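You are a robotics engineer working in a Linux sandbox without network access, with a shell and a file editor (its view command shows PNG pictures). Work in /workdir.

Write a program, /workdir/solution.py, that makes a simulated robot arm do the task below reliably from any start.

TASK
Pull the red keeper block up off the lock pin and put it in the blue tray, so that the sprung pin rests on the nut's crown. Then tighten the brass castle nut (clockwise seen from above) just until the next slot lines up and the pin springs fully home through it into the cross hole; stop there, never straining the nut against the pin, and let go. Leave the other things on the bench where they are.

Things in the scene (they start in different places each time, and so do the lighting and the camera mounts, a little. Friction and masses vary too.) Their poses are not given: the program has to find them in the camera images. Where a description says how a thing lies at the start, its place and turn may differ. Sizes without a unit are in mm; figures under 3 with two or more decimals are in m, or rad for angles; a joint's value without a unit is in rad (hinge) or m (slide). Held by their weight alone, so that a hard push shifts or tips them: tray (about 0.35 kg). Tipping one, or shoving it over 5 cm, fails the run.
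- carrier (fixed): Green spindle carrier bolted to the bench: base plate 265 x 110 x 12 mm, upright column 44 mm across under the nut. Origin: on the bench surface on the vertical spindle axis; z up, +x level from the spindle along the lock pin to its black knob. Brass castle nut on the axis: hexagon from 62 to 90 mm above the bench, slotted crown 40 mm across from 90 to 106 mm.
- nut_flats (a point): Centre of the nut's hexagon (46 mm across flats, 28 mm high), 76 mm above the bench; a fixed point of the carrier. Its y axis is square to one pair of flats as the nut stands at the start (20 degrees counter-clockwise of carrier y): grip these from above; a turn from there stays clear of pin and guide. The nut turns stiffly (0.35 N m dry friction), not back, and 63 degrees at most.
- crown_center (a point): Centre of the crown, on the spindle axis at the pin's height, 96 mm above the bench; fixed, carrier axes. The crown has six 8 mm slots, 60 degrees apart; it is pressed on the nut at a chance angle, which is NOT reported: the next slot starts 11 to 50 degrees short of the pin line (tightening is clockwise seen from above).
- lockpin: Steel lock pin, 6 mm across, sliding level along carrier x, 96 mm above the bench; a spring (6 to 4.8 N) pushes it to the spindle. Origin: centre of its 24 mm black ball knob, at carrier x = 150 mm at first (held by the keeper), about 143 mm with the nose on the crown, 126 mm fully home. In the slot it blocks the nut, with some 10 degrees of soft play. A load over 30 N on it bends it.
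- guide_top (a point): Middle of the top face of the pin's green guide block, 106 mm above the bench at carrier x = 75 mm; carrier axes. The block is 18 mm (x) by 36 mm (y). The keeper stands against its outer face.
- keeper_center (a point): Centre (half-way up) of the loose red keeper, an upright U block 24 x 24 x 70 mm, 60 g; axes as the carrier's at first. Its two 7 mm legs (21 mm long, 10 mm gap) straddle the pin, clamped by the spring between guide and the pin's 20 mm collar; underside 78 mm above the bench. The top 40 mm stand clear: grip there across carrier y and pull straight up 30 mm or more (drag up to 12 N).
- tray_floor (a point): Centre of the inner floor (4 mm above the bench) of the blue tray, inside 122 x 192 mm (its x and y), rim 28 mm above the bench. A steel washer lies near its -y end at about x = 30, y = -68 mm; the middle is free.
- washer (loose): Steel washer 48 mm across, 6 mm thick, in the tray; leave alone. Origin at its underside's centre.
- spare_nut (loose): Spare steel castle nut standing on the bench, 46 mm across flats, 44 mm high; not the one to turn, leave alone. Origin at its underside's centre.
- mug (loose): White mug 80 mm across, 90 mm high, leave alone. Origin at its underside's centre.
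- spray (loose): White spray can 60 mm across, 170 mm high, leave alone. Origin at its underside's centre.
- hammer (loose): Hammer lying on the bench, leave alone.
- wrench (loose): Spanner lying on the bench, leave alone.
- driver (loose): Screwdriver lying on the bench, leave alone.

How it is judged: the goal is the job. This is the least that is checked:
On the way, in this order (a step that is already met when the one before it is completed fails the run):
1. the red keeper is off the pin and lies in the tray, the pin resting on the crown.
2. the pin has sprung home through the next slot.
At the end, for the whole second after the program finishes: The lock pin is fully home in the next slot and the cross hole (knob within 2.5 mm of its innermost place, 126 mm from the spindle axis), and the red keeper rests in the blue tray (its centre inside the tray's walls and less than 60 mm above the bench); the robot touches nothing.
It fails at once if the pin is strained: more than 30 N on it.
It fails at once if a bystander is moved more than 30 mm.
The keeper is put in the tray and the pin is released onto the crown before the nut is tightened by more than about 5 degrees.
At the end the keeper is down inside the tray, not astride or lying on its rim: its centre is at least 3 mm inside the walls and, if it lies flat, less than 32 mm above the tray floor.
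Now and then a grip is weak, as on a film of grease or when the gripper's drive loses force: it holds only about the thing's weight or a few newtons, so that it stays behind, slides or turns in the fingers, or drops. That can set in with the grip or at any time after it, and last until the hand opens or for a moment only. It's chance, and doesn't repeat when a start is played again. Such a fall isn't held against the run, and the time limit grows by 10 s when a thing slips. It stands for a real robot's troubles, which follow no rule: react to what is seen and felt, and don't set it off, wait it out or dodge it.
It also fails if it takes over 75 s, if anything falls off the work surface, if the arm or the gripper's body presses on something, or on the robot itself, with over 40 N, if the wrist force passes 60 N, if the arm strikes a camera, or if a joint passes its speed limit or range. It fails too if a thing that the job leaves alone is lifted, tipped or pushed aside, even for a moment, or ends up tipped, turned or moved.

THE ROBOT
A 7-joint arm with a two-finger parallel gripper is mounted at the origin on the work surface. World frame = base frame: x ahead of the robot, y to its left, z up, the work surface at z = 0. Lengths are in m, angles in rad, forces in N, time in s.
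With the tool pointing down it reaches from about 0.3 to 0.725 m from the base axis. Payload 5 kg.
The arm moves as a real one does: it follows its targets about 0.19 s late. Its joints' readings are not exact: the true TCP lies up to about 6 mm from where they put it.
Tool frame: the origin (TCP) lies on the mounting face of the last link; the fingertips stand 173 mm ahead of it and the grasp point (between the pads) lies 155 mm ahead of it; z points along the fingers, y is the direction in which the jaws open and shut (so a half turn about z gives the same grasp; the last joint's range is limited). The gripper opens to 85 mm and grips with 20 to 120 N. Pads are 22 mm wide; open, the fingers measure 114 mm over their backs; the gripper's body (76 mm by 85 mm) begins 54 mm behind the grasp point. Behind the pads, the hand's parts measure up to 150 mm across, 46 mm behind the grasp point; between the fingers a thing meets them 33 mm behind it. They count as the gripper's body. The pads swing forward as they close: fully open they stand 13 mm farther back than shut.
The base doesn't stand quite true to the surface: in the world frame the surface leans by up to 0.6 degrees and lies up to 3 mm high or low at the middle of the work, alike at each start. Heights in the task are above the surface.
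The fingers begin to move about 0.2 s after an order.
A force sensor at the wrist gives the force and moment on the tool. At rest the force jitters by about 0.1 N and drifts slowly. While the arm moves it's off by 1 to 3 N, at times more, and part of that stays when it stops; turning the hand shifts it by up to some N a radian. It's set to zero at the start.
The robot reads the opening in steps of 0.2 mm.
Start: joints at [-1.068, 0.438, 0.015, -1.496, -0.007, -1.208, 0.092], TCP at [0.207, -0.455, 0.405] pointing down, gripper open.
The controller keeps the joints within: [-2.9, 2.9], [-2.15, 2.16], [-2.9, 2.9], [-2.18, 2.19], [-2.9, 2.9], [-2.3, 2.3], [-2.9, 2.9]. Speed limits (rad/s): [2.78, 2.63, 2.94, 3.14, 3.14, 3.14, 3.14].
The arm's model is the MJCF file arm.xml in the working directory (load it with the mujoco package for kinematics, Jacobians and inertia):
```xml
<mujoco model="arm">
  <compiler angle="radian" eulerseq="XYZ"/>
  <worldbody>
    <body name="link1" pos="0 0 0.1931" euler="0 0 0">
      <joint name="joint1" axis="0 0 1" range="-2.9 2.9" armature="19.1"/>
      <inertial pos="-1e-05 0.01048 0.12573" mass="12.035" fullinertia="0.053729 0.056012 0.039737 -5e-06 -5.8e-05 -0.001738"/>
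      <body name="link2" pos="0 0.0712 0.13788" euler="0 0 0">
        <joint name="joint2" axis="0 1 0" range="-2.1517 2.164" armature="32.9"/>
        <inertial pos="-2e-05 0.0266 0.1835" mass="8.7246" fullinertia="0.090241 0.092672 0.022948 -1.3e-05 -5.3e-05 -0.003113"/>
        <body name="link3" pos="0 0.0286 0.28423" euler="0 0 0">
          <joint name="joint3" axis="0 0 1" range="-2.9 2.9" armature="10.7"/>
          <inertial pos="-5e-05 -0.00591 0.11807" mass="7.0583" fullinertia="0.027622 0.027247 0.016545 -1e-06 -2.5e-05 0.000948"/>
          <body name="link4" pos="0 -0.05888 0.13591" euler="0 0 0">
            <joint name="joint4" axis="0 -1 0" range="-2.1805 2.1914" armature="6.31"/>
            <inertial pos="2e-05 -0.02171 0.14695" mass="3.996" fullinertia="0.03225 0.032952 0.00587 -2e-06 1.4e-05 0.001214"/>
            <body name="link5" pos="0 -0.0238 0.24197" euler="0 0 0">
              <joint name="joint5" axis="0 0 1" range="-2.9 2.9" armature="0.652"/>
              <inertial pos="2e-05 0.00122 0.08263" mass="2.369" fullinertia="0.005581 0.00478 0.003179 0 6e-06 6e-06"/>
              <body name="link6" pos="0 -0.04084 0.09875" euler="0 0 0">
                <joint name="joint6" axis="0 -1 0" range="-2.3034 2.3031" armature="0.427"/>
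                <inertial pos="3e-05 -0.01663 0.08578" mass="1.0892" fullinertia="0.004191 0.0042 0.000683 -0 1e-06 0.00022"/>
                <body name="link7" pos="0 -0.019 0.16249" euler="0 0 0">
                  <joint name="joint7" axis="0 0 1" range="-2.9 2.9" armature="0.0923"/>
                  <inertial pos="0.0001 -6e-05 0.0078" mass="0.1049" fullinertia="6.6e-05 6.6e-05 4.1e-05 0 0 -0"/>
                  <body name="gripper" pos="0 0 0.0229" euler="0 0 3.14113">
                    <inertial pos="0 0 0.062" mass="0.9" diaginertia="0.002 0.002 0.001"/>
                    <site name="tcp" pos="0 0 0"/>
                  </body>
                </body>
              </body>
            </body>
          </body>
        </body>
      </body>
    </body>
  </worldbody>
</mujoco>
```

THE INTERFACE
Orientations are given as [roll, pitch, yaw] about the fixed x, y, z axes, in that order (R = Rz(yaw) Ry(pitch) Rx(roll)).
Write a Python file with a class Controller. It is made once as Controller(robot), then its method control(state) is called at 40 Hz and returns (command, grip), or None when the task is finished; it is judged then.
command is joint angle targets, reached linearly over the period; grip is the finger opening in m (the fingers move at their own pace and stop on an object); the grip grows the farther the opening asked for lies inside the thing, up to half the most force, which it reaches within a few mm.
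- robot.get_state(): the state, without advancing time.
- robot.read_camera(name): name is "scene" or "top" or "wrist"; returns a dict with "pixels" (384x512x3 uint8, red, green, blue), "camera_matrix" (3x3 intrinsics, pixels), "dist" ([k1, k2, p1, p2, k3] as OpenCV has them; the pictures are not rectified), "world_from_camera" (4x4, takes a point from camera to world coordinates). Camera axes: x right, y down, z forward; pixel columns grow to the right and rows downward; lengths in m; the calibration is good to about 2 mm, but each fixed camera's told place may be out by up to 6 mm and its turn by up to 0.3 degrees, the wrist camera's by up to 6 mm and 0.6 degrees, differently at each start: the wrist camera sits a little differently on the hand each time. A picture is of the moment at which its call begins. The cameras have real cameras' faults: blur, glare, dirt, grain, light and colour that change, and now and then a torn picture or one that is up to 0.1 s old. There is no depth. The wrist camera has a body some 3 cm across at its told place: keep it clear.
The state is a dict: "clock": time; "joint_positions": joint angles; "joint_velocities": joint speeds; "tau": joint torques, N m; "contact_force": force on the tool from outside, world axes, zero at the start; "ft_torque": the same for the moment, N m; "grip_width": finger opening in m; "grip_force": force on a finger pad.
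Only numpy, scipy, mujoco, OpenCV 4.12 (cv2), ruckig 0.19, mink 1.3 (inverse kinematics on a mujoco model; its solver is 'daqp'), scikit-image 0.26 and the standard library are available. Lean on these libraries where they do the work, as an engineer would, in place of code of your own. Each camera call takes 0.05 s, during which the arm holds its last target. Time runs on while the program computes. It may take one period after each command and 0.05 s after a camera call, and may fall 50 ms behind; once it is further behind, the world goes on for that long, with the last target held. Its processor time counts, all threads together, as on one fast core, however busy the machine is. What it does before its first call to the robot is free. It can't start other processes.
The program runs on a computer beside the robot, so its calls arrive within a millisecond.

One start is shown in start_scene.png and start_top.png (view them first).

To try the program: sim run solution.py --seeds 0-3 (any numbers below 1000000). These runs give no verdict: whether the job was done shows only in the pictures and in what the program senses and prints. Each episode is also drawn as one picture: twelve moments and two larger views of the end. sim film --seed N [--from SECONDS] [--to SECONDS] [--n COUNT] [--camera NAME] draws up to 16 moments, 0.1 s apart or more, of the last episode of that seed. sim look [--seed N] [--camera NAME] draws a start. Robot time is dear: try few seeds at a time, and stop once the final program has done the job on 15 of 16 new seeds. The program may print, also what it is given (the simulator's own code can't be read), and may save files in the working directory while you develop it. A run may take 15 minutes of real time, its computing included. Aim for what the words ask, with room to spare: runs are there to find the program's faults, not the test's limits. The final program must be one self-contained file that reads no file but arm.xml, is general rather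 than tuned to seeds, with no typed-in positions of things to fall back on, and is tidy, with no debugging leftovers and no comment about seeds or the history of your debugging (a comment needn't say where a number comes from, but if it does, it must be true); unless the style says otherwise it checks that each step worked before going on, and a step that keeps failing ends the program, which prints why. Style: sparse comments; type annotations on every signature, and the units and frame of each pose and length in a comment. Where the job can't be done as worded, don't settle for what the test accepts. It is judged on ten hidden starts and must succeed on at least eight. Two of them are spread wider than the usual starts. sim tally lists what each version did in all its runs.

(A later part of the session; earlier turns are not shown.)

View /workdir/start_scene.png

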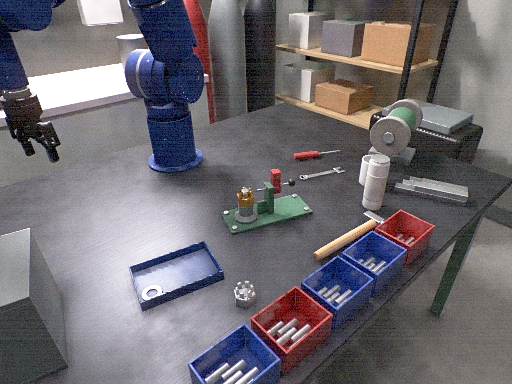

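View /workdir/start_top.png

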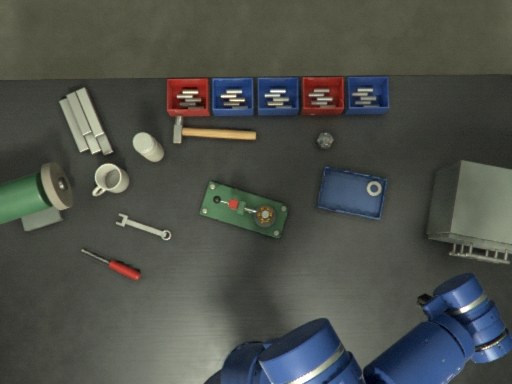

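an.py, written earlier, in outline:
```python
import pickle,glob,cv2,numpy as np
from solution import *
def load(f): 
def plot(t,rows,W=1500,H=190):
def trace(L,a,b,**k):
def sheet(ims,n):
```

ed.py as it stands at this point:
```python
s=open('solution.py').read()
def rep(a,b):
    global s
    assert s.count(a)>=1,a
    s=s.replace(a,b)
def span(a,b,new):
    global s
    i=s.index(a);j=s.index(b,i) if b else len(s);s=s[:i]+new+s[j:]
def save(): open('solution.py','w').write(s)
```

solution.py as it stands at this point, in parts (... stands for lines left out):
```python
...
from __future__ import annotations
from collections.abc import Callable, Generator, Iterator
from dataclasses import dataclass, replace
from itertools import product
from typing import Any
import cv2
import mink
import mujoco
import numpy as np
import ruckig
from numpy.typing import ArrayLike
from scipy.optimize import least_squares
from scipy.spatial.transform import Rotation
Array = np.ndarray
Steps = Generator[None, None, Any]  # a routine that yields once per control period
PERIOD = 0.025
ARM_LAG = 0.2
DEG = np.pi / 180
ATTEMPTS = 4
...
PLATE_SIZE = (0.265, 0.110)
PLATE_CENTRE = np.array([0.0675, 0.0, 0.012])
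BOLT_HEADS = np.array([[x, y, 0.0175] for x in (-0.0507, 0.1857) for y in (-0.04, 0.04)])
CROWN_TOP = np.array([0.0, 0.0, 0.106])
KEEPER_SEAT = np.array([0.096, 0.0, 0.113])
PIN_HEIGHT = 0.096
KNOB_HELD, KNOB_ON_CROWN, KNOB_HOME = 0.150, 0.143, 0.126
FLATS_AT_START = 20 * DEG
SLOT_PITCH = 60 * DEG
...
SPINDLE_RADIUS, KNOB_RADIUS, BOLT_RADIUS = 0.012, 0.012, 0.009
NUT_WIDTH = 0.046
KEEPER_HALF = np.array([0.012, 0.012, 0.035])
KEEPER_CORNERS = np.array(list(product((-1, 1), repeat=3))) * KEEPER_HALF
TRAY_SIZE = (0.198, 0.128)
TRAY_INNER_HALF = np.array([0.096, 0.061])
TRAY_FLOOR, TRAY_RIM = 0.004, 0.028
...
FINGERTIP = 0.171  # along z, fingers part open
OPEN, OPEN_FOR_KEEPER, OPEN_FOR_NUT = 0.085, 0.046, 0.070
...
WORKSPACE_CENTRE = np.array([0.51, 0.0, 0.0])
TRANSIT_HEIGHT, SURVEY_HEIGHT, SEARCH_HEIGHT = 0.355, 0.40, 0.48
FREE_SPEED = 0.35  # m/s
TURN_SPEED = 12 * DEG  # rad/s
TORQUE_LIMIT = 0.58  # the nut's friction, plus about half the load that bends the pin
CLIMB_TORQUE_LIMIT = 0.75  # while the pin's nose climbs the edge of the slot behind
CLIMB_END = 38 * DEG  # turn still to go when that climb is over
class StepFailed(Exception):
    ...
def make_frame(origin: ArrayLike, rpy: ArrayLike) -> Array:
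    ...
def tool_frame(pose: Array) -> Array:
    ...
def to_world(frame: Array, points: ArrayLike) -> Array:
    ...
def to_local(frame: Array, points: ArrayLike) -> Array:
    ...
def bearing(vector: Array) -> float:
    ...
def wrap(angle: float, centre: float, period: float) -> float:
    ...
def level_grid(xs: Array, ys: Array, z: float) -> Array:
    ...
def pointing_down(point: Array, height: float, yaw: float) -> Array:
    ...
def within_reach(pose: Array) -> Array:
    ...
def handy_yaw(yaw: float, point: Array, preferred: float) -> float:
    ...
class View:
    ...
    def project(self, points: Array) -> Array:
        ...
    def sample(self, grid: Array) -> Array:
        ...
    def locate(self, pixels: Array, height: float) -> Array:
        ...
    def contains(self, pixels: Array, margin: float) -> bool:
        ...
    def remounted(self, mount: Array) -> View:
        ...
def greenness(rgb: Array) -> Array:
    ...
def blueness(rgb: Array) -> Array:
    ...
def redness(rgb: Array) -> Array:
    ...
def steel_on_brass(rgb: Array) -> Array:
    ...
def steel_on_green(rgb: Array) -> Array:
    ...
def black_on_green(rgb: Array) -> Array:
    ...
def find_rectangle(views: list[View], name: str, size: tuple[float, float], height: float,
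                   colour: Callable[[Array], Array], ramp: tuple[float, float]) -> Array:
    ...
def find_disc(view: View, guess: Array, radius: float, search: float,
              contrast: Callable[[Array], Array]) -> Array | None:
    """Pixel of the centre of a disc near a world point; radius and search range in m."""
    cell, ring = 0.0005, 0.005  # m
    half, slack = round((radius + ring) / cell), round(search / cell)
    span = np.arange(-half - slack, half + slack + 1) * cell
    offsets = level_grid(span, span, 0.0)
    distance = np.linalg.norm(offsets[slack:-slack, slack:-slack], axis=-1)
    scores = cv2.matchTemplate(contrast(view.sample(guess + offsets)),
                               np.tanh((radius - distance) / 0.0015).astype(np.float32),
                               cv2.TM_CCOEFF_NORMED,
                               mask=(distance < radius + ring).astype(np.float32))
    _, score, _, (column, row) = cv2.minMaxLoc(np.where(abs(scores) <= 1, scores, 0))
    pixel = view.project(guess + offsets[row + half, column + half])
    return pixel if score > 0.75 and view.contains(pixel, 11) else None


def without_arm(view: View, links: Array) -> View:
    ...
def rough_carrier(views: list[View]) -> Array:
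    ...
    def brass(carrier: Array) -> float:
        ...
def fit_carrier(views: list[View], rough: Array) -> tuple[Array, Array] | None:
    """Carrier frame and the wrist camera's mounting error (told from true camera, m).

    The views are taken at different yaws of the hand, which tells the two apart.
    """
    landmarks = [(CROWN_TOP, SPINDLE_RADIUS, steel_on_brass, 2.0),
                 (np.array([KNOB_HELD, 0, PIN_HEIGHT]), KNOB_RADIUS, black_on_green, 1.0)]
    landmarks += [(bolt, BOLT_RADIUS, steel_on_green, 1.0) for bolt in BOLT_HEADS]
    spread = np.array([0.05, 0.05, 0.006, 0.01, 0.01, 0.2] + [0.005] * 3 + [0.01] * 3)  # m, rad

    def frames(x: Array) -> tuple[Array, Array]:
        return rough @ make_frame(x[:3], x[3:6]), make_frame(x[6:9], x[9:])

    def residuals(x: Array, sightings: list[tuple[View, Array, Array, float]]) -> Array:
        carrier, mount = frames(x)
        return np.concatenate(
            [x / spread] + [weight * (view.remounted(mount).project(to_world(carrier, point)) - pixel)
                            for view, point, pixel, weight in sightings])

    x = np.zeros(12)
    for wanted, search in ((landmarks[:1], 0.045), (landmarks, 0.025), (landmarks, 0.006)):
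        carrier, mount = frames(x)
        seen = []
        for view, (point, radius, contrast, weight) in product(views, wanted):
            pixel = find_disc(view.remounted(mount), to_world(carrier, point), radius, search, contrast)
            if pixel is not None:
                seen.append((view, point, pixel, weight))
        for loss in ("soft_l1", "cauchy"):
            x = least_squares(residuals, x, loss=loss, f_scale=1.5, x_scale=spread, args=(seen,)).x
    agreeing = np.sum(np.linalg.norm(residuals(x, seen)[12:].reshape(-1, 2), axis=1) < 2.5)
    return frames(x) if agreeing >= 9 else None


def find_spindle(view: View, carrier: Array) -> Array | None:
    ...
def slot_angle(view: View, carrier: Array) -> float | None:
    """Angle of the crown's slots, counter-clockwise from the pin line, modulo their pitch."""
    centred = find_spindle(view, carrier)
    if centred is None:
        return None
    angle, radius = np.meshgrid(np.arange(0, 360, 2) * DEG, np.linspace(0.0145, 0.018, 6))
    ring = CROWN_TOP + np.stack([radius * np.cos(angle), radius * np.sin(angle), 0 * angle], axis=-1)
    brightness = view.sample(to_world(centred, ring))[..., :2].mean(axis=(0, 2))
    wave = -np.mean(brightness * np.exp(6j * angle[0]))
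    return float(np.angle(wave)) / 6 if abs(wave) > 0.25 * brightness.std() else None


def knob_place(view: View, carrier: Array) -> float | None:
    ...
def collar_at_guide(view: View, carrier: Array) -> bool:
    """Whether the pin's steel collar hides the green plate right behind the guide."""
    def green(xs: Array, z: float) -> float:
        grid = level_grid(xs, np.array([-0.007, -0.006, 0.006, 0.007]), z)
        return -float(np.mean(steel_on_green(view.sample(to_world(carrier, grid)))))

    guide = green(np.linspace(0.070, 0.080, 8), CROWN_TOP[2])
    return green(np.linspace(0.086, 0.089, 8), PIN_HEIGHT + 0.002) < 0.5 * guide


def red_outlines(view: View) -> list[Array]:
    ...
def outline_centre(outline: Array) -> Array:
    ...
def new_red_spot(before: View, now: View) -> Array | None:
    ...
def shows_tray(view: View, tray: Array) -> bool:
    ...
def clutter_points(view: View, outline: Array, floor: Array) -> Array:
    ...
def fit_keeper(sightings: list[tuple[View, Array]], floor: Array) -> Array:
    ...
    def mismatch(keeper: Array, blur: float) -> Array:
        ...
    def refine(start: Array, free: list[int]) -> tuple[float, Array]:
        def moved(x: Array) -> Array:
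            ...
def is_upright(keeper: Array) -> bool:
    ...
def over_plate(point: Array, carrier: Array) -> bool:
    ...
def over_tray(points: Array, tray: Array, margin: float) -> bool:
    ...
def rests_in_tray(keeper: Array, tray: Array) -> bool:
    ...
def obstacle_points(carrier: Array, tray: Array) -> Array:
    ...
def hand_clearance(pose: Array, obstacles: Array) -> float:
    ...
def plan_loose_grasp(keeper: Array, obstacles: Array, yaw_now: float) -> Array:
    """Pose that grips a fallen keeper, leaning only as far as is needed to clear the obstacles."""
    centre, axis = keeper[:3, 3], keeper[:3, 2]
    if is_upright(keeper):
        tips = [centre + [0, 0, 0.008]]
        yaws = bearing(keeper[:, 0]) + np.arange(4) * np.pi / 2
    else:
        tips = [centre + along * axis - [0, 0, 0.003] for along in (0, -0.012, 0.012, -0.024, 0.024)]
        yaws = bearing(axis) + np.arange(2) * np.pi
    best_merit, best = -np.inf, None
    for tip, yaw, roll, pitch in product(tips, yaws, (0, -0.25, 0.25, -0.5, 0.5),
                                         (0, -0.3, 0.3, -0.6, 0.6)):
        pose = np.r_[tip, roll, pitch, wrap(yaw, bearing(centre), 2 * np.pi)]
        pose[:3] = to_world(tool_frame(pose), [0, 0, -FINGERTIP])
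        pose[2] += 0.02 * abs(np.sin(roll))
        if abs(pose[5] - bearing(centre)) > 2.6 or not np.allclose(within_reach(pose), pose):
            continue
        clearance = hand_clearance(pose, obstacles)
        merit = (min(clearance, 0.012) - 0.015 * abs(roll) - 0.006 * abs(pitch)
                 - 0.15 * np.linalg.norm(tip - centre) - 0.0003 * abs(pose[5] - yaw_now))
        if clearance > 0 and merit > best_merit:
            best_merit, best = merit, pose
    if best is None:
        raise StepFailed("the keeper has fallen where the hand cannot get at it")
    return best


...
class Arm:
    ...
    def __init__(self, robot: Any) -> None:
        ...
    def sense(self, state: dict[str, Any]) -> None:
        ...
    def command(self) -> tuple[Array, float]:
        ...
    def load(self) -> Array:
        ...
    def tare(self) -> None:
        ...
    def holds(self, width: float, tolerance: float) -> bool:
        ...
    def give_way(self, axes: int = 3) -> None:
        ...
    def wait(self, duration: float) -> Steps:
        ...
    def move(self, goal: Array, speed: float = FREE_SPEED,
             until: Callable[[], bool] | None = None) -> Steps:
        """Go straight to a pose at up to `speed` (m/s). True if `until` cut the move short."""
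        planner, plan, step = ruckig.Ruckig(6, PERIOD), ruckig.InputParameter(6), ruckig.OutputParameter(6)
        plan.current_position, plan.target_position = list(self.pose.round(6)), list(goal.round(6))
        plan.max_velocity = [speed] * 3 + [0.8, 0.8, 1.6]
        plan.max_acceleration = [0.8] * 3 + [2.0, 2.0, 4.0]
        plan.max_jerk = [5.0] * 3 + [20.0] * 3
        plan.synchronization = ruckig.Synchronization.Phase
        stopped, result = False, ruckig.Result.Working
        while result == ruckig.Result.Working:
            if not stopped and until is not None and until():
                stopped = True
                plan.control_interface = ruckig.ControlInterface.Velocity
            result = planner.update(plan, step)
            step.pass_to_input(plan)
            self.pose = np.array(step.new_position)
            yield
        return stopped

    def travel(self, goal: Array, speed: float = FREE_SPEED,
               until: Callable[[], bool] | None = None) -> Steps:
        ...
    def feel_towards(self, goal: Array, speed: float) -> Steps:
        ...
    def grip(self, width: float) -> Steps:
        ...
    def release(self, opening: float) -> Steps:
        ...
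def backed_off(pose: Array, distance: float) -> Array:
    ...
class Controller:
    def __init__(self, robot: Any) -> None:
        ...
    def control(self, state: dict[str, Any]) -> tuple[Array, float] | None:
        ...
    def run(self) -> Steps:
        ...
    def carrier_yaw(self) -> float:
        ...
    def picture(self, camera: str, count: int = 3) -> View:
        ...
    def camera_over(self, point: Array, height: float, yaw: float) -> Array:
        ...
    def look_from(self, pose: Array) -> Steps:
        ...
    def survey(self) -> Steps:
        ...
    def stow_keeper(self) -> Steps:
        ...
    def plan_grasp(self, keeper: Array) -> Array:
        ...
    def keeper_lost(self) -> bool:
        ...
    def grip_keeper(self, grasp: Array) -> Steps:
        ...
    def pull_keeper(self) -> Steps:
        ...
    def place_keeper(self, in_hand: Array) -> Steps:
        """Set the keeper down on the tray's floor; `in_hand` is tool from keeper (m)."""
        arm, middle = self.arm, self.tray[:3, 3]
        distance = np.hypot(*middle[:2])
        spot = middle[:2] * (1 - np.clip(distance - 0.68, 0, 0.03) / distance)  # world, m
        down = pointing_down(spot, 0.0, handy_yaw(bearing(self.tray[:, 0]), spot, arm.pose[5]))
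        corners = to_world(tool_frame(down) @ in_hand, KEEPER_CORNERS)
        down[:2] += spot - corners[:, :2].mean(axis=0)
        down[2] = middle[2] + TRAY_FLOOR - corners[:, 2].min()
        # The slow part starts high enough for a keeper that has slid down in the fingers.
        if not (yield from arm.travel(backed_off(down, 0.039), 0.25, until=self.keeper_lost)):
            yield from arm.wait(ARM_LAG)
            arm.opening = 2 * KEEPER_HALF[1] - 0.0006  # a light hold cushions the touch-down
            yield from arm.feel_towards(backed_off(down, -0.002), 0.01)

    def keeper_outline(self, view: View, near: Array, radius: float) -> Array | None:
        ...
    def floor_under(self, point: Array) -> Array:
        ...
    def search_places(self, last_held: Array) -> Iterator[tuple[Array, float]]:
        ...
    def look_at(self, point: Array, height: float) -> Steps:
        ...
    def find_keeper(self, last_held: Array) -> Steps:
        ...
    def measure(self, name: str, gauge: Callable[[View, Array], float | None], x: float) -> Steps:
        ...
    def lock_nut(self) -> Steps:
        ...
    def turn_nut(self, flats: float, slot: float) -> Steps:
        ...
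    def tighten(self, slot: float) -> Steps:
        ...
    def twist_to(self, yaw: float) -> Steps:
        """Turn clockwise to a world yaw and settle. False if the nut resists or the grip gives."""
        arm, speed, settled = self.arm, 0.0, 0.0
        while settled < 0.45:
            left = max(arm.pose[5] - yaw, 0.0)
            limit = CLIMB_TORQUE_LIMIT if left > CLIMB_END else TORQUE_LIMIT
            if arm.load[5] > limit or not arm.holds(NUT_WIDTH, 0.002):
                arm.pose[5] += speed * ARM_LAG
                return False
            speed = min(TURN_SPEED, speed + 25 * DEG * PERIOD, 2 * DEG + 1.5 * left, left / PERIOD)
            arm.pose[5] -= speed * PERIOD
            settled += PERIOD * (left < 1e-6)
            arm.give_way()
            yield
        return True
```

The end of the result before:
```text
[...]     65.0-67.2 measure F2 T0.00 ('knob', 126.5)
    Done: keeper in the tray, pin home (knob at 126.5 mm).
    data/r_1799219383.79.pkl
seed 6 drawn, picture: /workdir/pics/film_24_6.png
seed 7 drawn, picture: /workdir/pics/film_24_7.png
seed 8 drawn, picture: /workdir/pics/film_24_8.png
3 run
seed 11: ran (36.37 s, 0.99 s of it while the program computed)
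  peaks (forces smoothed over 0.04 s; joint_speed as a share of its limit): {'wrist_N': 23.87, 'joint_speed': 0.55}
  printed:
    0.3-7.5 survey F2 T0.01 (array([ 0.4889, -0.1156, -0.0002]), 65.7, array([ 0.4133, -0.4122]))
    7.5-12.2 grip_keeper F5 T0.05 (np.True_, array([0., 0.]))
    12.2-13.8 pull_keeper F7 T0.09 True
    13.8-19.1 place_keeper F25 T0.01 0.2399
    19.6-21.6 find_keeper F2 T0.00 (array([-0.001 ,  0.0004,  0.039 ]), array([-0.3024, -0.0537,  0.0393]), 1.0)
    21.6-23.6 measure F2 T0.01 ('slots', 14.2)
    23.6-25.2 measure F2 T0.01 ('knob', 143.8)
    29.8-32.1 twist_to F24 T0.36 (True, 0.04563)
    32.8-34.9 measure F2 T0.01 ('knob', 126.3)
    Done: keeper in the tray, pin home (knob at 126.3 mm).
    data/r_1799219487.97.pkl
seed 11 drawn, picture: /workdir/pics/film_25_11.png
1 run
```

```bash
cd /workdir; python -c "
from an import *
for f,a,b in (('data/r_1799219380.00.pkl',26.2,28.8),('data/r_1799219383.79.pkl',25.8,28.4),('data/r_1799219487.97.pkl',12,19.3)):
  A=load(f)['st'];B=A[(A[:,0]>a)&(A[:,0]<b)];B=B[::len(B)//18];print(np.c_[B[:,0],B[:,3]*1e3,B[:,7:10],B[:,13]*1e3,B[:,14],B[:,15]*1e3])
L=load('data/r_1799219380.00.pkl');o=[]
for p,v in zip(L['pics'],L['V']):
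  if 17<p[0]<35 and p[1]=='wrist' and red_outlines(v):
    fl=to_world(L['carrier'],[.16,-.135,0]);O=min(red_outlines(v),key=lambda o:np.linalg.norm(outline_centre(o)-v.project(fl)));im=p[3].copy()
    for q in clutter_points(v,O,fl): cv2.circle(im,v.project(q).astype(int).tolist(),1,(0,0,255))
    o.append(im)
cv2.imwrite('m.png',sheet(o,2))
"; sim film --seed 6 --from 26 --to 29 --n 6 --camera wrist
```

View /workdir/m.png

```text
[[ 26.21 171.5    0.1    0.07  -0.1   45.97   0.    31.  ]
 [ 26.33 171.5    0.08  -0.01  -0.31  43.6    0.    26.  ]
 [ 26.46 171.5   -0.03   0.08  -0.34  30.25   0.    24.67]
 [ 26.58 171.5   -0.01   0.68   4.33  25.35   4.44  24.26]
 [ 26.71 171.51  -0.59   0.91   4.01  24.67   2.87  23.85]
 [ 26.83 171.51  -0.61   1.04   4.11  24.34   5.12  23.43]
 [ 26.96 171.51  -0.78   1.11   5.12  24.     7.75  23.02]
 [ 27.08 171.51  -1.11   1.03   5.89  23.66  10.74  22.61]
 [ 27.21 171.51  -1.46   0.89   6.66  23.32  13.97  22.2 ]
 [ 27.33 171.51  -1.8    0.86   7.52  22.98  17.41  22.11]
 [ 27.46 171.51  -2.08   0.83   8.23  22.65  20.82  22.11]
 [ 27.58 171.99  -1.91   0.78   8.26  22.65  20.9   21.84]
 [ 27.71 174.38   0.72   1.13   8.45  22.65  20.33  20.48]
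 [ 27.83 178.53   0.23   0.29   2.74  21.97  11.48  18.11]
 [ 27.96 182.92   0.1   -0.4   -0.25  20.11   0.    15.61]
 [ 28.08 187.31   0.08   0.13   0.03  17.75   0.    13.11]
 [ 28.21 191.7    0.39   0.31   0.11  15.21   0.    12.  ]
 [ 28.33 196.08   0.76   0.28  -0.05  12.67   0.    12.  ]
 [ 28.46 199.61   0.23   0.35  -0.2   12.     0.    12.  ]
 [ 28.58 202.41  -0.08  -0.09   0.03  12.     0.    12.  ]
 [ 28.71 213.62  -0.09   0.03  -0.98  12.     0.    12.  ]]
[[ 25.82 181.17  -0.08  -0.06  -0.18  45.97   0.    27.  ]
 [ 25.95 181.17  -0.05   0.04  -0.09  31.43   0.    24.75]
 [ 26.07 181.17  -0.1   -0.14  -0.04  26.2    0.    24.34]
 [ 26.2  181.17  -0.35  -0.14  -0.03  24.67   0.    23.93]
 [ 26.32 181.17  -0.19   0.02  -0.    24.34   0.39  23.52]
 [ 26.45 181.17   0.26   0.41   1.55  24.     5.74  23.1 ]
 [ 26.57 181.17  -0.15   0.14  -0.64  23.66  13.78  22.69]
 [ 26.7  181.17  -0.13  -0.07  -0.63  23.49  22.78  22.69]
 [ 26.82 181.17  -0.1    0.17   0.74  23.32  30.35  22.69]
 [ 26.95 182.08  -0.12   0.14   0.79  23.32  30.26  22.24]
 [ 27.07 185.26  -0.11  -0.18  -0.42  24.     2.08  20.64]
 [ 27.2  190.17   0.15   0.03  -0.49  24.     1.68  18.19]
 [ 27.32 195.17   0.19   0.67  -0.79  24.     1.47  15.69]
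 [ 27.45 200.17  -0.13   0.29  -0.56  24.     1.17  13.19]
 [ 27.57 205.17  -0.08  -0.03  -0.36  23.83   1.67  12.  ]
 [ 27.7  210.17  -0.22   0.08  -0.14  13.18   0.    12.  ]
 [ 27.82 213.27   0.18   0.42  -0.52  12.     0.    12.  ]
 [ 27.95 217.62  -0.38   0.09   0.04  12.     0.    12.  ]
 [ 28.07 230.7   -0.32   0.13  -0.36  12.     0.    12.  ]
 [ 28.2  244.72  -0.3   -0.6   -0.6   12.     0.    12.  ]
 [ 28.32 250.83  -0.04  -0.47  -0.55  12.     0.    12.  ]]
[[ 12.03 286.04   0.55  -1.72   3.39  23.66  25.77  22.86]
 [ 12.43 291.04   1.86  -1.31  -0.6   24.     7.79  20.36]
 [ 12.82 307.04   2.28  -0.78  -0.74  24.17   4.87  12.36]
 [ 13.22 319.66  -1.66  -2.3   -2.61  22.31  63.89  12.  ]
 [ 13.62 355.22  -1.64  -1.56  -1.78  22.31  64.25  12.  ]
 [ 14.03 355.99  -0.05   0.87  -0.73  22.31  64.24  12.  ]
 [ 14.43 355.74  -0.47   0.9   -1.04  22.31  64.22  12.  ]
 [ 14.82 355.47  -0.05   1.64  -0.74  22.31  64.19  12.  ]
 [ 15.22 355.2   -1.22   0.83  -0.86  22.31  64.22  12.  ]
 [ 15.62 355.01   0.3    0.67  -0.13  22.31  64.23  12.  ]
 [ 16.02 342.59   0.     0.66  -0.47  22.31  64.24  12.  ]
 [ 16.43 263.19  -0.45   1.03  -0.19  22.31  64.24  12.  ]
 [ 16.82 250.92  -0.69   0.64  -1.2   22.31  64.25  12.  ]
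 [ 17.23 250.17  -0.09  -0.06  -0.02  23.49  20.47  23.4 ]
 [ 17.62 246.17   0.72  -0.03  -0.24  23.49  20.47  23.4 ]
 [ 18.02 242.17   0.28  -0.24   0.02  23.49  20.47  23.4 ]
 [ 18.43 238.17   0.11  -0.22  -0.05  23.49  20.47  23.4 ]
 [ 18.82 239.92  -1.69   1.51  19.09  23.49  23.17  23.4 ]
 [ 19.23 239.92  -2.33   1.69  24.53  23.49  23.06  38.5 ]]
picture: /workdir/pics/part_2_6.png
```

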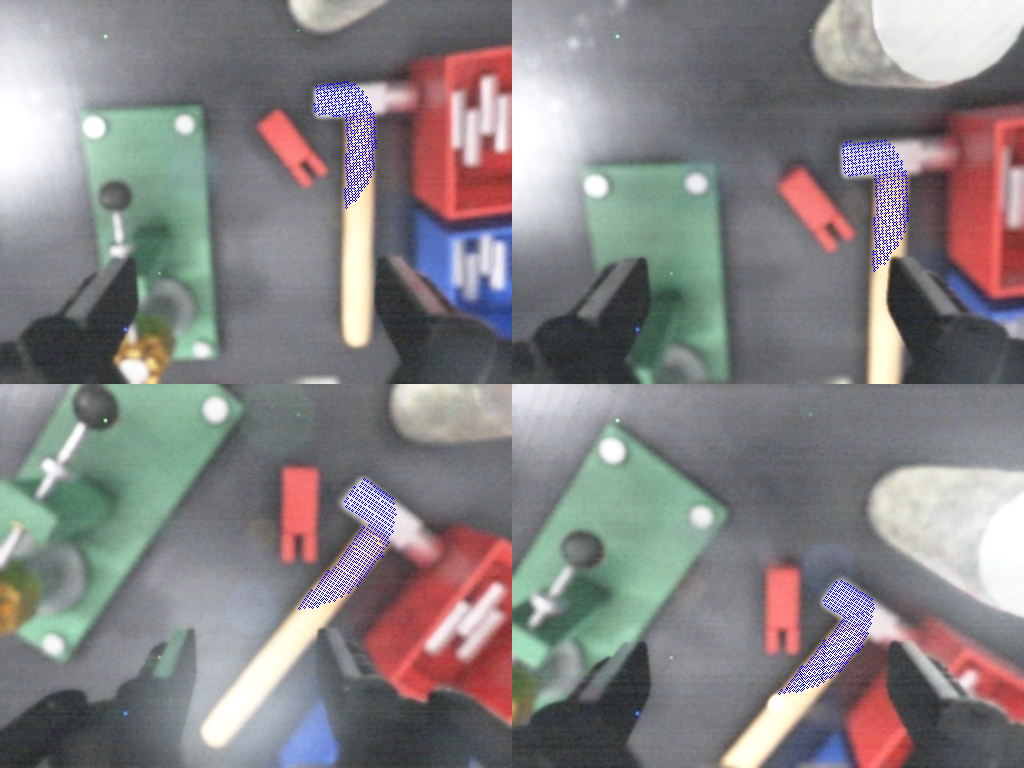

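```bash
cd /workdir; python - <<'E'
from ed import *
rep('''    for tip, yaw, roll, pitch in product(tips, yaws, (0, -0.25, 0.25, -0.5, 0.5),
                                         (0, -0.3, 0.3, -0.6, 0.6)):''','''    rolls, pitches = (0, -0.25, 0.25), (0, -0.3, 0.3, -0.6, 0.6)
    for tip, yaw, roll, pitch in product(tips, yaws, rolls, pitches):''')
rep("pose[2] += 0.02 * abs(np.sin(roll))","pose[2] += 0.012 * abs(np.sin(roll))")
rep("min(clearance, 0.012) - 0.015 * abs(roll)","min(clearance, 0.008) - 0.025 * abs(roll)")
rep('''            yield from arm.feel_towards(backed_off(down, -0.002), 0.01)
''','''            if (yield from arm.feel_towards(backed_off(down, -0.002), 0.01)) > 0.015:
                print("The keeper touched down early: it has slid in the fingers.")
''')
rep('''                arm.pose[5] += speed * ARM_LAG
''','''                print(f"Turn broken off at {arm.load[5]:.2f} N m, "
                      f"fingers {arm.state['grip_width'] * 1000:.1f} mm apart.")
                arm.pose[5] += speed * ARM_LAG
''')
rep('''        planner, plan, step = ruckig.Ruckig(6, PERIOD), ruckig.InputParameter(6), ruckig.OutputParameter(6)
''','''        planner = ruckig.Ruckig(6, PERIOD)
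        plan, step = ruckig.InputParameter(6), ruckig.OutputParameter(6)
''')
save()
E
cat > mg.py <<'E'
from an import *
SC=[];src=open('solution.py').read().replace("    return pixel if score","    SC.append(score)\n    return pixel if score").replace("    return float(np.angle(wave))","    SC.append(abs(wave)/brightness.std())\n    return float(np.angle(wave))").replace("    return frames(x) if agreeing","    SC.append(agreeing)\n    return frames(x) if agreeing").replace("PIN_HEIGHT + 0.002) < 0.5 * guide","PIN_HEIGHT + 0.002) / guide");exec(src)
for f in sorted(glob.glob('data/r_*')):
    L=load(f);C=L['carrier'];W=[(p,v) for p,v in zip(L['pics'],L['V']) if p[1]=='wrist'];o=[]
    r=fit_carrier([v for p,v in W[1:4]],make_frame(C[:3,3]*[1,1,0],[0,0,bearing(C[:,0])])@make_frame([.02,-.015,0],[0,0,.09]));o.append((int(SC[-1]),((r[0]-C)[:3,3]*1e3).round(1)))
    for i,e in enumerate(e for e in L['ev'] if e[0]=='measure'):
        v=[v for p,v in W if p[0]<=e[2]][-1]
        if to_local(C,v.frame[:3,3])[0]<.05: slot_angle(v,C);o.append(f's{SC[-2]:.2f}/{SC[-1]:.2f}')
        else: knob_place(v,C);o.append(f'k{SC[-1]:.2f}')
    o+=[f'c{collar_at_guide(v,C):.2f}' for p,v in W if p[7][2]<.26][-3:]
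    print(*o)
E
python mg.py; sed -n '/^# -* motion/,$p' solution.py; awk 'length>104' solution.py
```

```text
(15, array([-0. ,  0. ,  0.1])) s0.99/0.59
(16, array([-0. ,  0. , -0.1])) s0.97/0.52 k0.91 k0.97 c0.15 c0.14 c0.15
(15, array([0. , 0. , 0.1])) s0.99/0.61 k0.96 k0.96 c0.02
(15, array([ 0. , -0.1, -0.1])) s0.99/0.59 k0.95 k0.95 c-0.10
(15, array([ 0. , -0.1, -0.2])) s0.99/0.61 k0.96 k0.96 c0.00
(14, array([ 0. , -0.1, -0.1])) s0.98/0.56 k0.96 k0.95 c-0.04
(14, array([-0.2, -0.1,  0.1])) s0.94/0.50 k0.89 k0.84 c0.11
(15, array([ 0. , -0.1,  0.1]))
(16, array([ 0. , -0. , -0.1])) s0.99/0.61 k0.93 k0.94 c0.17
(14, array([0.1, 0. , 0.1])) s0.99/0.57 k0.97 k0.97 c0.06
(13, array([0., 0., 0.]))
(14, array([ 0. , -0. , -0.2])) s0.99/0.57 k0.97 k0.97 c0.08
(15, array([ 0.1, -0.1, -0.1])) s0.99/0.65 k0.98 k0.98 c-0.11
(16, array([-0. ,  0.1,  0.2])) s0.98/0.42 k0.97 k0.96 s0.99/0.45 k0.90 c0.16
(16, array([ 0.1,  0.1, -0. ])) s0.97/0.53 k0.97 k0.97 s0.98/0.53 k0.97 c-0.08
(15, array([-0., -0., -0.])) s0.99/0.61 k0.96 k0.96 c0.20
(14, array([0. , 0. , 0.3]))
(13, array([-0. , -0.1, -0.3])) s0.99/0.58 k0.97 k0.97 c0.06
(16, array([-0. ,  0. , -0.1])) s0.98/0.45 k0.97 k0.90 c0.17
# ---------------------------------------------------------------- motion

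class Arm:
    """Holds the commanded pose and finger opening (m), and the routines that move them."""

    def __init__(self, robot: Any) -> None:
        model = mujoco.MjModel.from_xml_path("arm.xml")
        self.tcp_task = mink.FrameTask("tcp", "site", position_cost=1.0, orientation_cost=1.0)
        self.elbow_task = mink.PostureTask(model, cost=np.array([0, 0, 0.01, 0, 0, 0, 0]))
        self.elbow_task.set_target(np.zeros(7))
        self.limits = [mink.ConfigurationLimit(model),
                       mink.VelocityLimit(model, {f"joint{i}": 2.2 for i in range(1, 8)})]
        self.state = robot.get_state()
        self.joints = mink.Configuration(model, np.array(self.state["joint_positions"]))
        tcp = self.joints.get_transform_frame_to_world("tcp", "site").as_matrix()
        self.pose = pointing_down(tcp[:3, 3], tcp[2, 3], bearing(tcp[:, 0]))
        self.opening = OPEN
        self.wrench = np.zeros(6)  # smoothed force and moment, world axes
        self.wrench_zero = np.zeros(6)

    def sense(self, state: dict[str, Any]) -> None:
        self.state = state
        self.wrench += 0.5 * (np.r_[state["contact_force"], state["ft_torque"]] - self.wrench)

    def command(self) -> tuple[Array, float]:
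        self.tcp_task.set_target(mink.SE3.from_matrix(tool_frame(self.pose)))
        for _ in range(2):
            velocity = mink.solve_ik(self.joints, [self.tcp_task, self.elbow_task], PERIOD / 2,
                                     "daqp", damping=1e-4, limits=self.limits)
            self.joints.integrate_inplace(velocity, PERIOD / 2)
        return self.joints.q.copy(), self.opening

    @property
    def load(self) -> Array:
        """Force and moment on the tool since the last tare, world axes."""
        return self.wrench - self.wrench_zero

    def tare(self) -> None:
        self.wrench_zero = self.wrench.copy()

    def holds(self, width: float, tolerance: float) -> bool:
        return abs(self.state["grip_width"] - width) < tolerance

    def give_way(self, axes: int = 3) -> None:
        """Drift for one period with a large force along the first `axes` world axes.

        The gain is low because the joints stick, which makes a quick response overshoot.
        """
        force = self.load[:axes] - np.clip(self.load[:axes], -6.0, 6.0)
        self.pose[:axes] += np.clip(0.0001 * force, -0.003, 0.003) * PERIOD

    def wait(self, duration: float) -> Steps:
        for _ in range(round(duration / PERIOD)):
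            yield

    def move(self, goal: Array, speed: float = FREE_SPEED,
             until: Callable[[], bool] | None = None) -> Steps:
        """Go straight to a pose at up to `speed` (m/s). True if `until` cut the move short."""
        planner = ruckig.Ruckig(6, PERIOD)
        plan, step = ruckig.InputParameter(6), ruckig.OutputParameter(6)
        plan.current_position, plan.target_position = list(self.pose.round(6)), list(goal.round(6))
        plan.max_velocity = [speed] * 3 + [0.8, 0.8, 1.6]
        plan.max_acceleration = [0.8] * 3 + [2.0, 2.0, 4.0]
        plan.max_jerk = [5.0] * 3 + [20.0] * 3
        plan.synchronization = ruckig.Synchronization.Phase
        stopped, result = False, ruckig.Result.Working
        while result == ruckig.Result.Working:
            if not stopped and until is not None and until():
                stopped = True
                plan.control_interface = ruckig.ControlInterface.Velocity
            result = planner.update(plan, step)
            step.pass_to_input(plan)
            self.pose = np.array(step.new_position)
            yield
        return stopped

    def travel(self, goal: Array, speed: float = FREE_SPEED,
               until: Callable[[], bool] | None = None) -> Steps:
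        """As `move`, but over the top of everything on the bench."""
        raised = [np.r_[pose[:2], max(pose[2], TRANSIT_HEIGHT), pose[3:]] for pose in (self.pose, goal)]
        for waypoint in (*raised, goal):
            if (yield from self.move(within_reach(waypoint), speed, until)):
                return True
        return False

    def feel_towards(self, goal: Array, speed: float) -> Steps:
        """Advance to a pose at `speed` (m/s), easing off on contact. Returns the rest (m)."""
        yield from self.wait(0.25)
        self.tare()
        start = self.pose.copy()
        length = np.linalg.norm(goal[:3] - start[:3])
        for covered in np.arange(0, length + speed * (ARM_LAG + 0.05), speed * PERIOD):
            self.pose = start + (goal - start) * min(covered / length, 1)
            yield
            if self.load[2] > 4.0:
                self.pose = start + (goal - start) * (covered - speed * ARM_LAG - 0.003) / length
                yield from self.wait(0.3)
                break
        return float(np.linalg.norm(goal[:3] - self.pose[:3]))

    def grip(self, width: float) -> Steps:
        """Close on a thing of this width (m). True if it is held.

        The pads push forward as the grip builds, so closing stops at a moderate force.
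        """
        self.tare()
        self.opening = width + 0.012
        while self.opening > width - 0.004:
            if self.opening < width and self.state["grip_force"] > 15.0:
                break
            self.opening -= (0.04 if self.opening > width + 0.0015 else 0.0033) * PERIOD
            self.give_way()
            yield
        yield from self.wait(0.25)
        return self.holds(width + 0.002, 0.005)

    def release(self, opening: float) -> Steps:
        for step in np.linspace(self.state["grip_width"], opening, 10):
            self.opening = float(step)
            yield
        yield from self.wait(0.3)


def backed_off(pose: Array, distance: float) -> Array:
    """The pose moved back along the fingers by a distance (m)."""
    return np.r_[to_world(tool_frame(pose), [0, 0, -distance]), pose[3:]]


# ---------------------------------------------------------------- the job

class Controller:
    def __init__(self, robot: Any) -> None:
        cv2.setNumThreads(1)
        self.robot = robot
        self.arm = Arm(robot)
        self.mount = np.eye(4)  # told from true wrist camera, m
        self.carrier = np.eye(4)  # frames, set by the survey
        self.tray = np.eye(4)
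        self.clutter = np.empty((0, 3))  # world points, m, on things beside a fallen keeper
        self.at_start = {camera: self.picture(camera) for camera in ("scene", "top")}
        camera = self.picture("wrist", 1).frame[:3, 3]
        self.camera_ahead = to_local(tool_frame(self.arm.pose), camera)[0]  # tool x, m
        self.job = self.run()

    def control(self, state: dict[str, Any]) -> tuple[Array, float] | None:
        self.arm.sense(state)
        try:
            next(self.job)
        except StopIteration:
            return None
        return self.arm.command()

    def run(self) -> Steps:
        try:
            yield from self.survey()
            yield from self.stow_keeper()
            yield from self.lock_nut()
        except StepFailed as failure:
            print(f"Stopped: {failure}.")

    @property
    def carrier_yaw(self) -> float:
        return bearing(self.carrier[:, 0])

    def picture(self, camera: str, count: int = 3) -> View:
        """The median of a few shots, against grain and torn pictures."""
        shots = [self.robot.read_camera(camera) for _ in range(count)]
        pixels = np.sort([shot["pixels"] for shot in shots], axis=0)[count // 2]
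        view = View(pixels.astype(np.float32), *(np.array(shots[-1][key], float) for key in
                                                 ("camera_matrix", "dist", "world_from_camera")))
        return view.remounted(self.mount) if camera == "wrist" else view

    def camera_over(self, point: Array, height: float, yaw: float) -> Array:
        """Pose with the wrist camera over a world point and the TCP at a world height (m)."""
        ahead = self.camera_ahead * np.array([np.cos(yaw), np.sin(yaw)])
        return pointing_down(point[:2] - ahead, height, yaw)

    def look_from(self, pose: Array) -> Steps:
        yield from self.arm.travel(pose)
        yield from self.arm.wait(0.4)
        return self.picture("wrist")

    def survey(self) -> Steps:
        fixed = [without_arm(view, self.arm.joints.data.xpos) for view in self.at_start.values()]
        rough = rough_carrier(fixed)
        self.tray = find_rectangle(fixed, "tray", TRAY_SIZE, TRAY_RIM / 2, blueness, (0.03, 0.14))
        middle = to_world(rough, PLATE_CENTRE)
        first = handy_yaw(bearing(rough[:, 0]), middle, self.arm.pose[5])
        yaws = first + np.sign(bearing(middle) - first) * np.array([0, 0.5, 1]) * np.pi
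        yaws = np.clip(yaws, bearing(middle) - 2.6, bearing(middle) + 2.6)
        for height in (SURVEY_HEIGHT, SURVEY_HEIGHT + 0.04, SURVEY_HEIGHT - 0.03):
            views = []
            for yaw in yaws:
                views.append((yield from self.look_from(pointing_down(middle, height, yaw))))
            fit = fit_carrier(views, rough)
            if fit is not None:
                self.carrier, self.mount = fit
                self.tray[2, 3] = self.carrier[2, 3]
                return
            yaws = yaws[::-1]
        raise StepFailed("the wrist camera cannot make out the carrier")

    # ------------------------------------------------------------ keeper

    def stow_keeper(self) -> Steps:
        keeper = self.carrier @ make_frame(KEEPER_SEAT, [0, 0, 0])
        for _ in range(ATTEMPTS):
            if (yield from self.grip_keeper(self.plan_grasp(keeper))):
                in_hand = np.linalg.inv(tool_frame(self.arm.pose)) @ keeper
                if (yield from self.pull_keeper()):
                    yield from self.place_keeper(in_hand)
            last_held = to_world(tool_frame(self.arm.pose), [0, 0, FINGERTIP])
            yield from self.arm.release(OPEN_FOR_KEEPER)
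            if abs(self.arm.pose[3:5]).max() > 0.1:
                yield from self.arm.move(backed_off(self.arm.pose, 0.08))
            keeper = yield from self.find_keeper(last_held)
            if rests_in_tray(keeper, self.tray):
                return
            print("The keeper is not in the tray yet.")
        raise StepFailed("the keeper could not be brought into the tray")

    def plan_grasp(self, keeper: Array) -> Array:
        offset = to_local(self.carrier, keeper[:3, 3]) - KEEPER_SEAT
        if is_upright(keeper) and np.hypot(*offset[:2]) < 0.012 and offset[2] > -0.02:
            tips = to_world(self.carrier, KEEPER_SEAT + [0, 0, max(offset[2] - 0.002, 0.002)])
            return pointing_down(tips, tips[2] + FINGERTIP,
                                 handy_yaw(self.carrier_yaw, tips, self.arm.pose[5]))
        loose = [point for point in self.clutter
                 if not over_plate(point, self.carrier) and not over_tray(point, self.tray, -0.01)]
        obstacles = np.vstack([obstacle_points(self.carrier, self.tray), *loose])
        return plan_loose_grasp(keeper, obstacles, self.arm.pose[5])

    def keeper_lost(self) -> bool:
        return self.arm.state["grip_width"] < 2 * KEEPER_HALF[1] - 0.006

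    def grip_keeper(self, grasp: Array) -> Steps:
        """Reach a pose and close on the keeper. True if it is held."""
        arm = self.arm
        arm.opening = OPEN_FOR_KEEPER
        yield from arm.travel(backed_off(grasp, np.clip(TRANSIT_HEIGHT - grasp[2], 0.06, 0.1)))
        near_bench = to_world(tool_frame(grasp), [0, 0, FINGERTIP])[2] < 0.038
        # Near the bench, probe as far as the pads will swing forward when they close.
        start, probe, speed = (0.022, 0.004, 0.012) if near_bench else (0.042, 0.0, 0.035)
        yield from arm.move(backed_off(grasp, start))
        if (yield from arm.feel_towards(backed_off(grasp, -probe), speed)) > 0.012:
            return False
        yield from arm.move(backed_off(arm.pose, probe))
        return (yield from arm.grip(2 * KEEPER_HALF[1]))

    def pull_keeper(self) -> Steps:
        """Draw the keeper back along the fingers. True if it came along."""
        arm = self.arm
        for speed in np.r_[np.linspace(0, 0.04, 12), [0.04] * 26]:
            if max(np.hypot(*arm.load[:2]), -arm.load[2]) > 22.0:
                return False
            arm.pose = backed_off(arm.pose, speed * PERIOD)
            arm.opening = max(arm.opening - 0.5 * speed * PERIOD, KEEPER_HALF[1])
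            arm.give_way(axes=2)
            yield
        yield from arm.move(backed_off(arm.pose, 0.038))
        return not self.keeper_lost()

    def place_keeper(self, in_hand: Array) -> Steps:
        """Set the keeper down on the tray's floor; `in_hand` is tool from keeper (m)."""
        arm, middle = self.arm, self.tray[:3, 3]
        distance = np.hypot(*middle[:2])
        spot = middle[:2] * (1 - np.clip(distance - 0.68, 0, 0.03) / distance)  # world, m
        down = pointing_down(spot, 0.0, handy_yaw(bearing(self.tray[:, 0]), spot, arm.pose[5]))
        corners = to_world(tool_frame(down) @ in_hand, KEEPER_CORNERS)
        down[:2] += spot - corners[:, :2].mean(axis=0)
        down[2] = middle[2] + TRAY_FLOOR - corners[:, 2].min()
        # The slow part starts high enough for a keeper that has slid down in the fingers.
        if not (yield from arm.travel(backed_off(down, 0.039), 0.25, until=self.keeper_lost)):
            yield from arm.wait(ARM_LAG)
            arm.opening = 2 * KEEPER_HALF[1] - 0.0006  # a light hold cushions the touch-down
            if (yield from arm.feel_towards(backed_off(down, -0.002), 0.01)) > 0.015:
                print("The keeper touched down early: it has slid in the fingers.")

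    def keeper_outline(self, view: View, near: Array, radius: float) -> Array | None:
        """Outline of the red thing within `radius` (m) of a world point that is no bystander."""
        span = np.linspace(-0.012, 0.012, 7)
        for outline in red_outlines(view):
            point = view.locate(outline_centre(outline), 0.025)
            before = redness(self.at_start["top"].sample(point + level_grid(span, span, 0.0)))
            bystander = np.mean(before > 0.2) > 0.15 and not over_plate(point, self.carrier)
            extent = np.ptp(view.locate(outline, 0.08), axis=0).max()
            if not bystander and extent < 0.11 and np.hypot(*(point - near)[:2]) < radius:
                return outline
        return None

    def floor_under(self, point: Array) -> Array:
        """World point (m) on the bench, the plate or the tray's floor below a world point."""
        height = (TRAY_FLOOR if over_tray(point, self.tray, 0.0)
                  else PLATE_CENTRE[2] if over_plate(point, self.carrier) else 0.0)
        return np.r_[point[:2], self.carrier[2, 3] + height]

    def search_places(self, last_held: Array) -> Iterator[tuple[Array, float]]:
        """World points (m) to look for the keeper at, each with the TCP's height (m)."""
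        yield last_held, TRANSIT_HEIGHT
        for place in (to_world(self.carrier, PLATE_CENTRE), self.tray[:3, 3], last_held):
            for camera, before in self.at_start.items():
                spot = new_red_spot(before, self.picture(camera))
                if spot is not None:
                    yield spot, SURVEY_HEIGHT
            yield place, SEARCH_HEIGHT

    def look_at(self, point: Array, height: float) -> Steps:
        """View of a world point (m) with the TCP at a world height (m)."""
        yaw = np.clip(self.arm.pose[5], bearing(point) - 2.4, bearing(point) + 2.4)
        beyond = [0.2 * (height - 0.15), 0, 0]  # m: the camera looks back at the fingers
        over = to_world(make_frame(point, [0, 0, yaw]), beyond)
        return (yield from self.look_from(self.camera_over(over, height, yaw)))

    def find_keeper(self, last_held: Array) -> Steps:
        """The keeper's frame, searching outwards from a world point (m)."""
        for place, height in self.search_places(last_held):
            first = yield from self.look_at(place, height)
            self.arm.opening = OPEN
            outline = self.keeper_outline(first, place, 0.3)
            if outline is None:
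                continue
            floor = self.floor_under(first.locate(outline_centre(outline), 0.025))
            if over_tray(floor, self.tray, 0.0) and not shows_tray(first, self.tray):
                raise StepFailed("the tray is not where the fixed cameras showed it")
            if over_tray(first.locate(outline, TRAY_RIM), self.tray, 0.008):
                return fit_keeper([(first, outline)], floor)
            self.clutter = clutter_points(first, outline, floor)
            # A step around the base, for a second view, stays within reach.
            heading = wrap(bearing(floor) + np.pi / 2, self.arm.pose[5], np.pi)
            for step in (0.07, -0.07):
                aside = to_world(make_frame(floor, [0, 0, heading]), [step, 0, 0])
                second = yield from self.look_at(aside, TRANSIT_HEIGHT)
                again = self.keeper_outline(second, floor, 0.15)
                if again is not None and np.hypot(*(second.frame - first.frame)[:2, 3]) > 0.04:
                    return fit_keeper([(first, outline), (second, again)], floor)
        raise StepFailed("the keeper is nowhere to be seen")

    # ------------------------------------------------------------ nut

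    def measure(self, name: str, gauge: Callable[[View, Array], float | None], x: float) -> Steps:
        """Read a gauge with the camera over carrier `x` (m), shifting it if the picture is poor."""
        for shift in ((0, 0), (0.01, 0.025), (0.01, -0.025), (0.025, 0)):
            point = to_world(self.carrier, [x + shift[0], shift[1], 0])
            yaw = handy_yaw(self.carrier_yaw, point, self.carrier_yaw)
            view = yield from self.look_from(self.camera_over(point, TRANSIT_HEIGHT, yaw))
            value = gauge(view, self.carrier)
            if value is not None:
                return value
        raise StepFailed(f"the wrist camera cannot make out the {name}")

    def lock_nut(self) -> Steps:
        first_slot = yield from self.measure("slots", slot_angle, 0.0)
        slot = first_slot = first_slot % SLOT_PITCH
        knob = yield from self.measure("knob", knob_place, 0.13)
        if abs(knob - KNOB_ON_CROWN) > 0.004:
            raise StepFailed(f"the pin does not rest on the crown (knob at {knob * 1000:.1f} mm)")
        for _ in range(ATTEMPTS):
            yield from self.turn_nut(FLATS_AT_START - (first_slot - slot), slot)
            knob = yield from self.measure("knob", knob_place, 0.13)
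            if abs(knob - KNOB_HOME) < 0.0025:
                print(f"Done: keeper in the tray, pin home (knob at {knob * 1000:.1f} mm).")
                return
            print("The pin is not home yet.")
            slot = yield from self.measure("slots", slot_angle, 0.0)
            slot = wrap(slot, first_slot / 2, SLOT_PITCH)
            if slot < -3 * DEG:
                raise StepFailed("the slot has reached the pin, but the pin does not spring home")
        raise StepFailed("the nut could not be turned to the next slot")

    def turn_nut(self, flats: float, slot: float) -> Steps:
        """Grip the flats and bring the slot to the pin line; both angles in the carrier frame."""
        arm = self.arm
        tips = to_world(self.carrier, [0, 0, 0.066])
        yaw = handy_yaw(self.carrier_yaw + flats, tips, self.carrier_yaw)
        grasp = pointing_down(tips, tips[2] + FINGERTIP, yaw)
        arm.opening = OPEN_FOR_NUT
        yield from arm.travel(backed_off(grasp, 0.045))
        if (yield from arm.feel_towards(grasp, 0.04)) < 0.008 and (yield from arm.grip(NUT_WIDTH)):
            yield from self.tighten(slot)
        yield from arm.release(OPEN_FOR_NUT)

    def tighten(self, slot: float) -> Steps:
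        """Turn until the slot is all but in line, then by small steps until the pin is home."""
        aligned = self.arm.pose[5] - slot
        for short in np.array([2.0, 0.5, -1.0, -2.5]) * DEG:
            if not (yield from self.twist_to(aligned + short)):
                return
            if collar_at_guide(self.picture("wrist"), self.carrier):
                return

    def twist_to(self, yaw: float) -> Steps:
        """Turn clockwise to a world yaw and settle. False if the nut resists or the grip gives."""
        arm, speed, settled = self.arm, 0.0, 0.0
        while settled < 0.45:
            left = max(arm.pose[5] - yaw, 0.0)
            limit = CLIMB_TORQUE_LIMIT if left > CLIMB_END else TORQUE_LIMIT
            if arm.load[5] > limit or not arm.holds(NUT_WIDTH, 0.002):
                print(f"Turn broken off at {arm.load[5]:.2f} N m, "
                      f"fingers {arm.state['grip_width'] * 1000:.1f} mm apart.")
                arm.pose[5] += speed * ARM_LAG
                return False
            speed = min(TURN_SPEED, speed + 25 * DEG * PERIOD, 2 * DEG + 1.5 * left, left / PERIOD)
            arm.pose[5] -= speed * PERIOD
            settled += PERIOD * (left < 1e-6)
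            arm.give_way()
            yield
        return True
```

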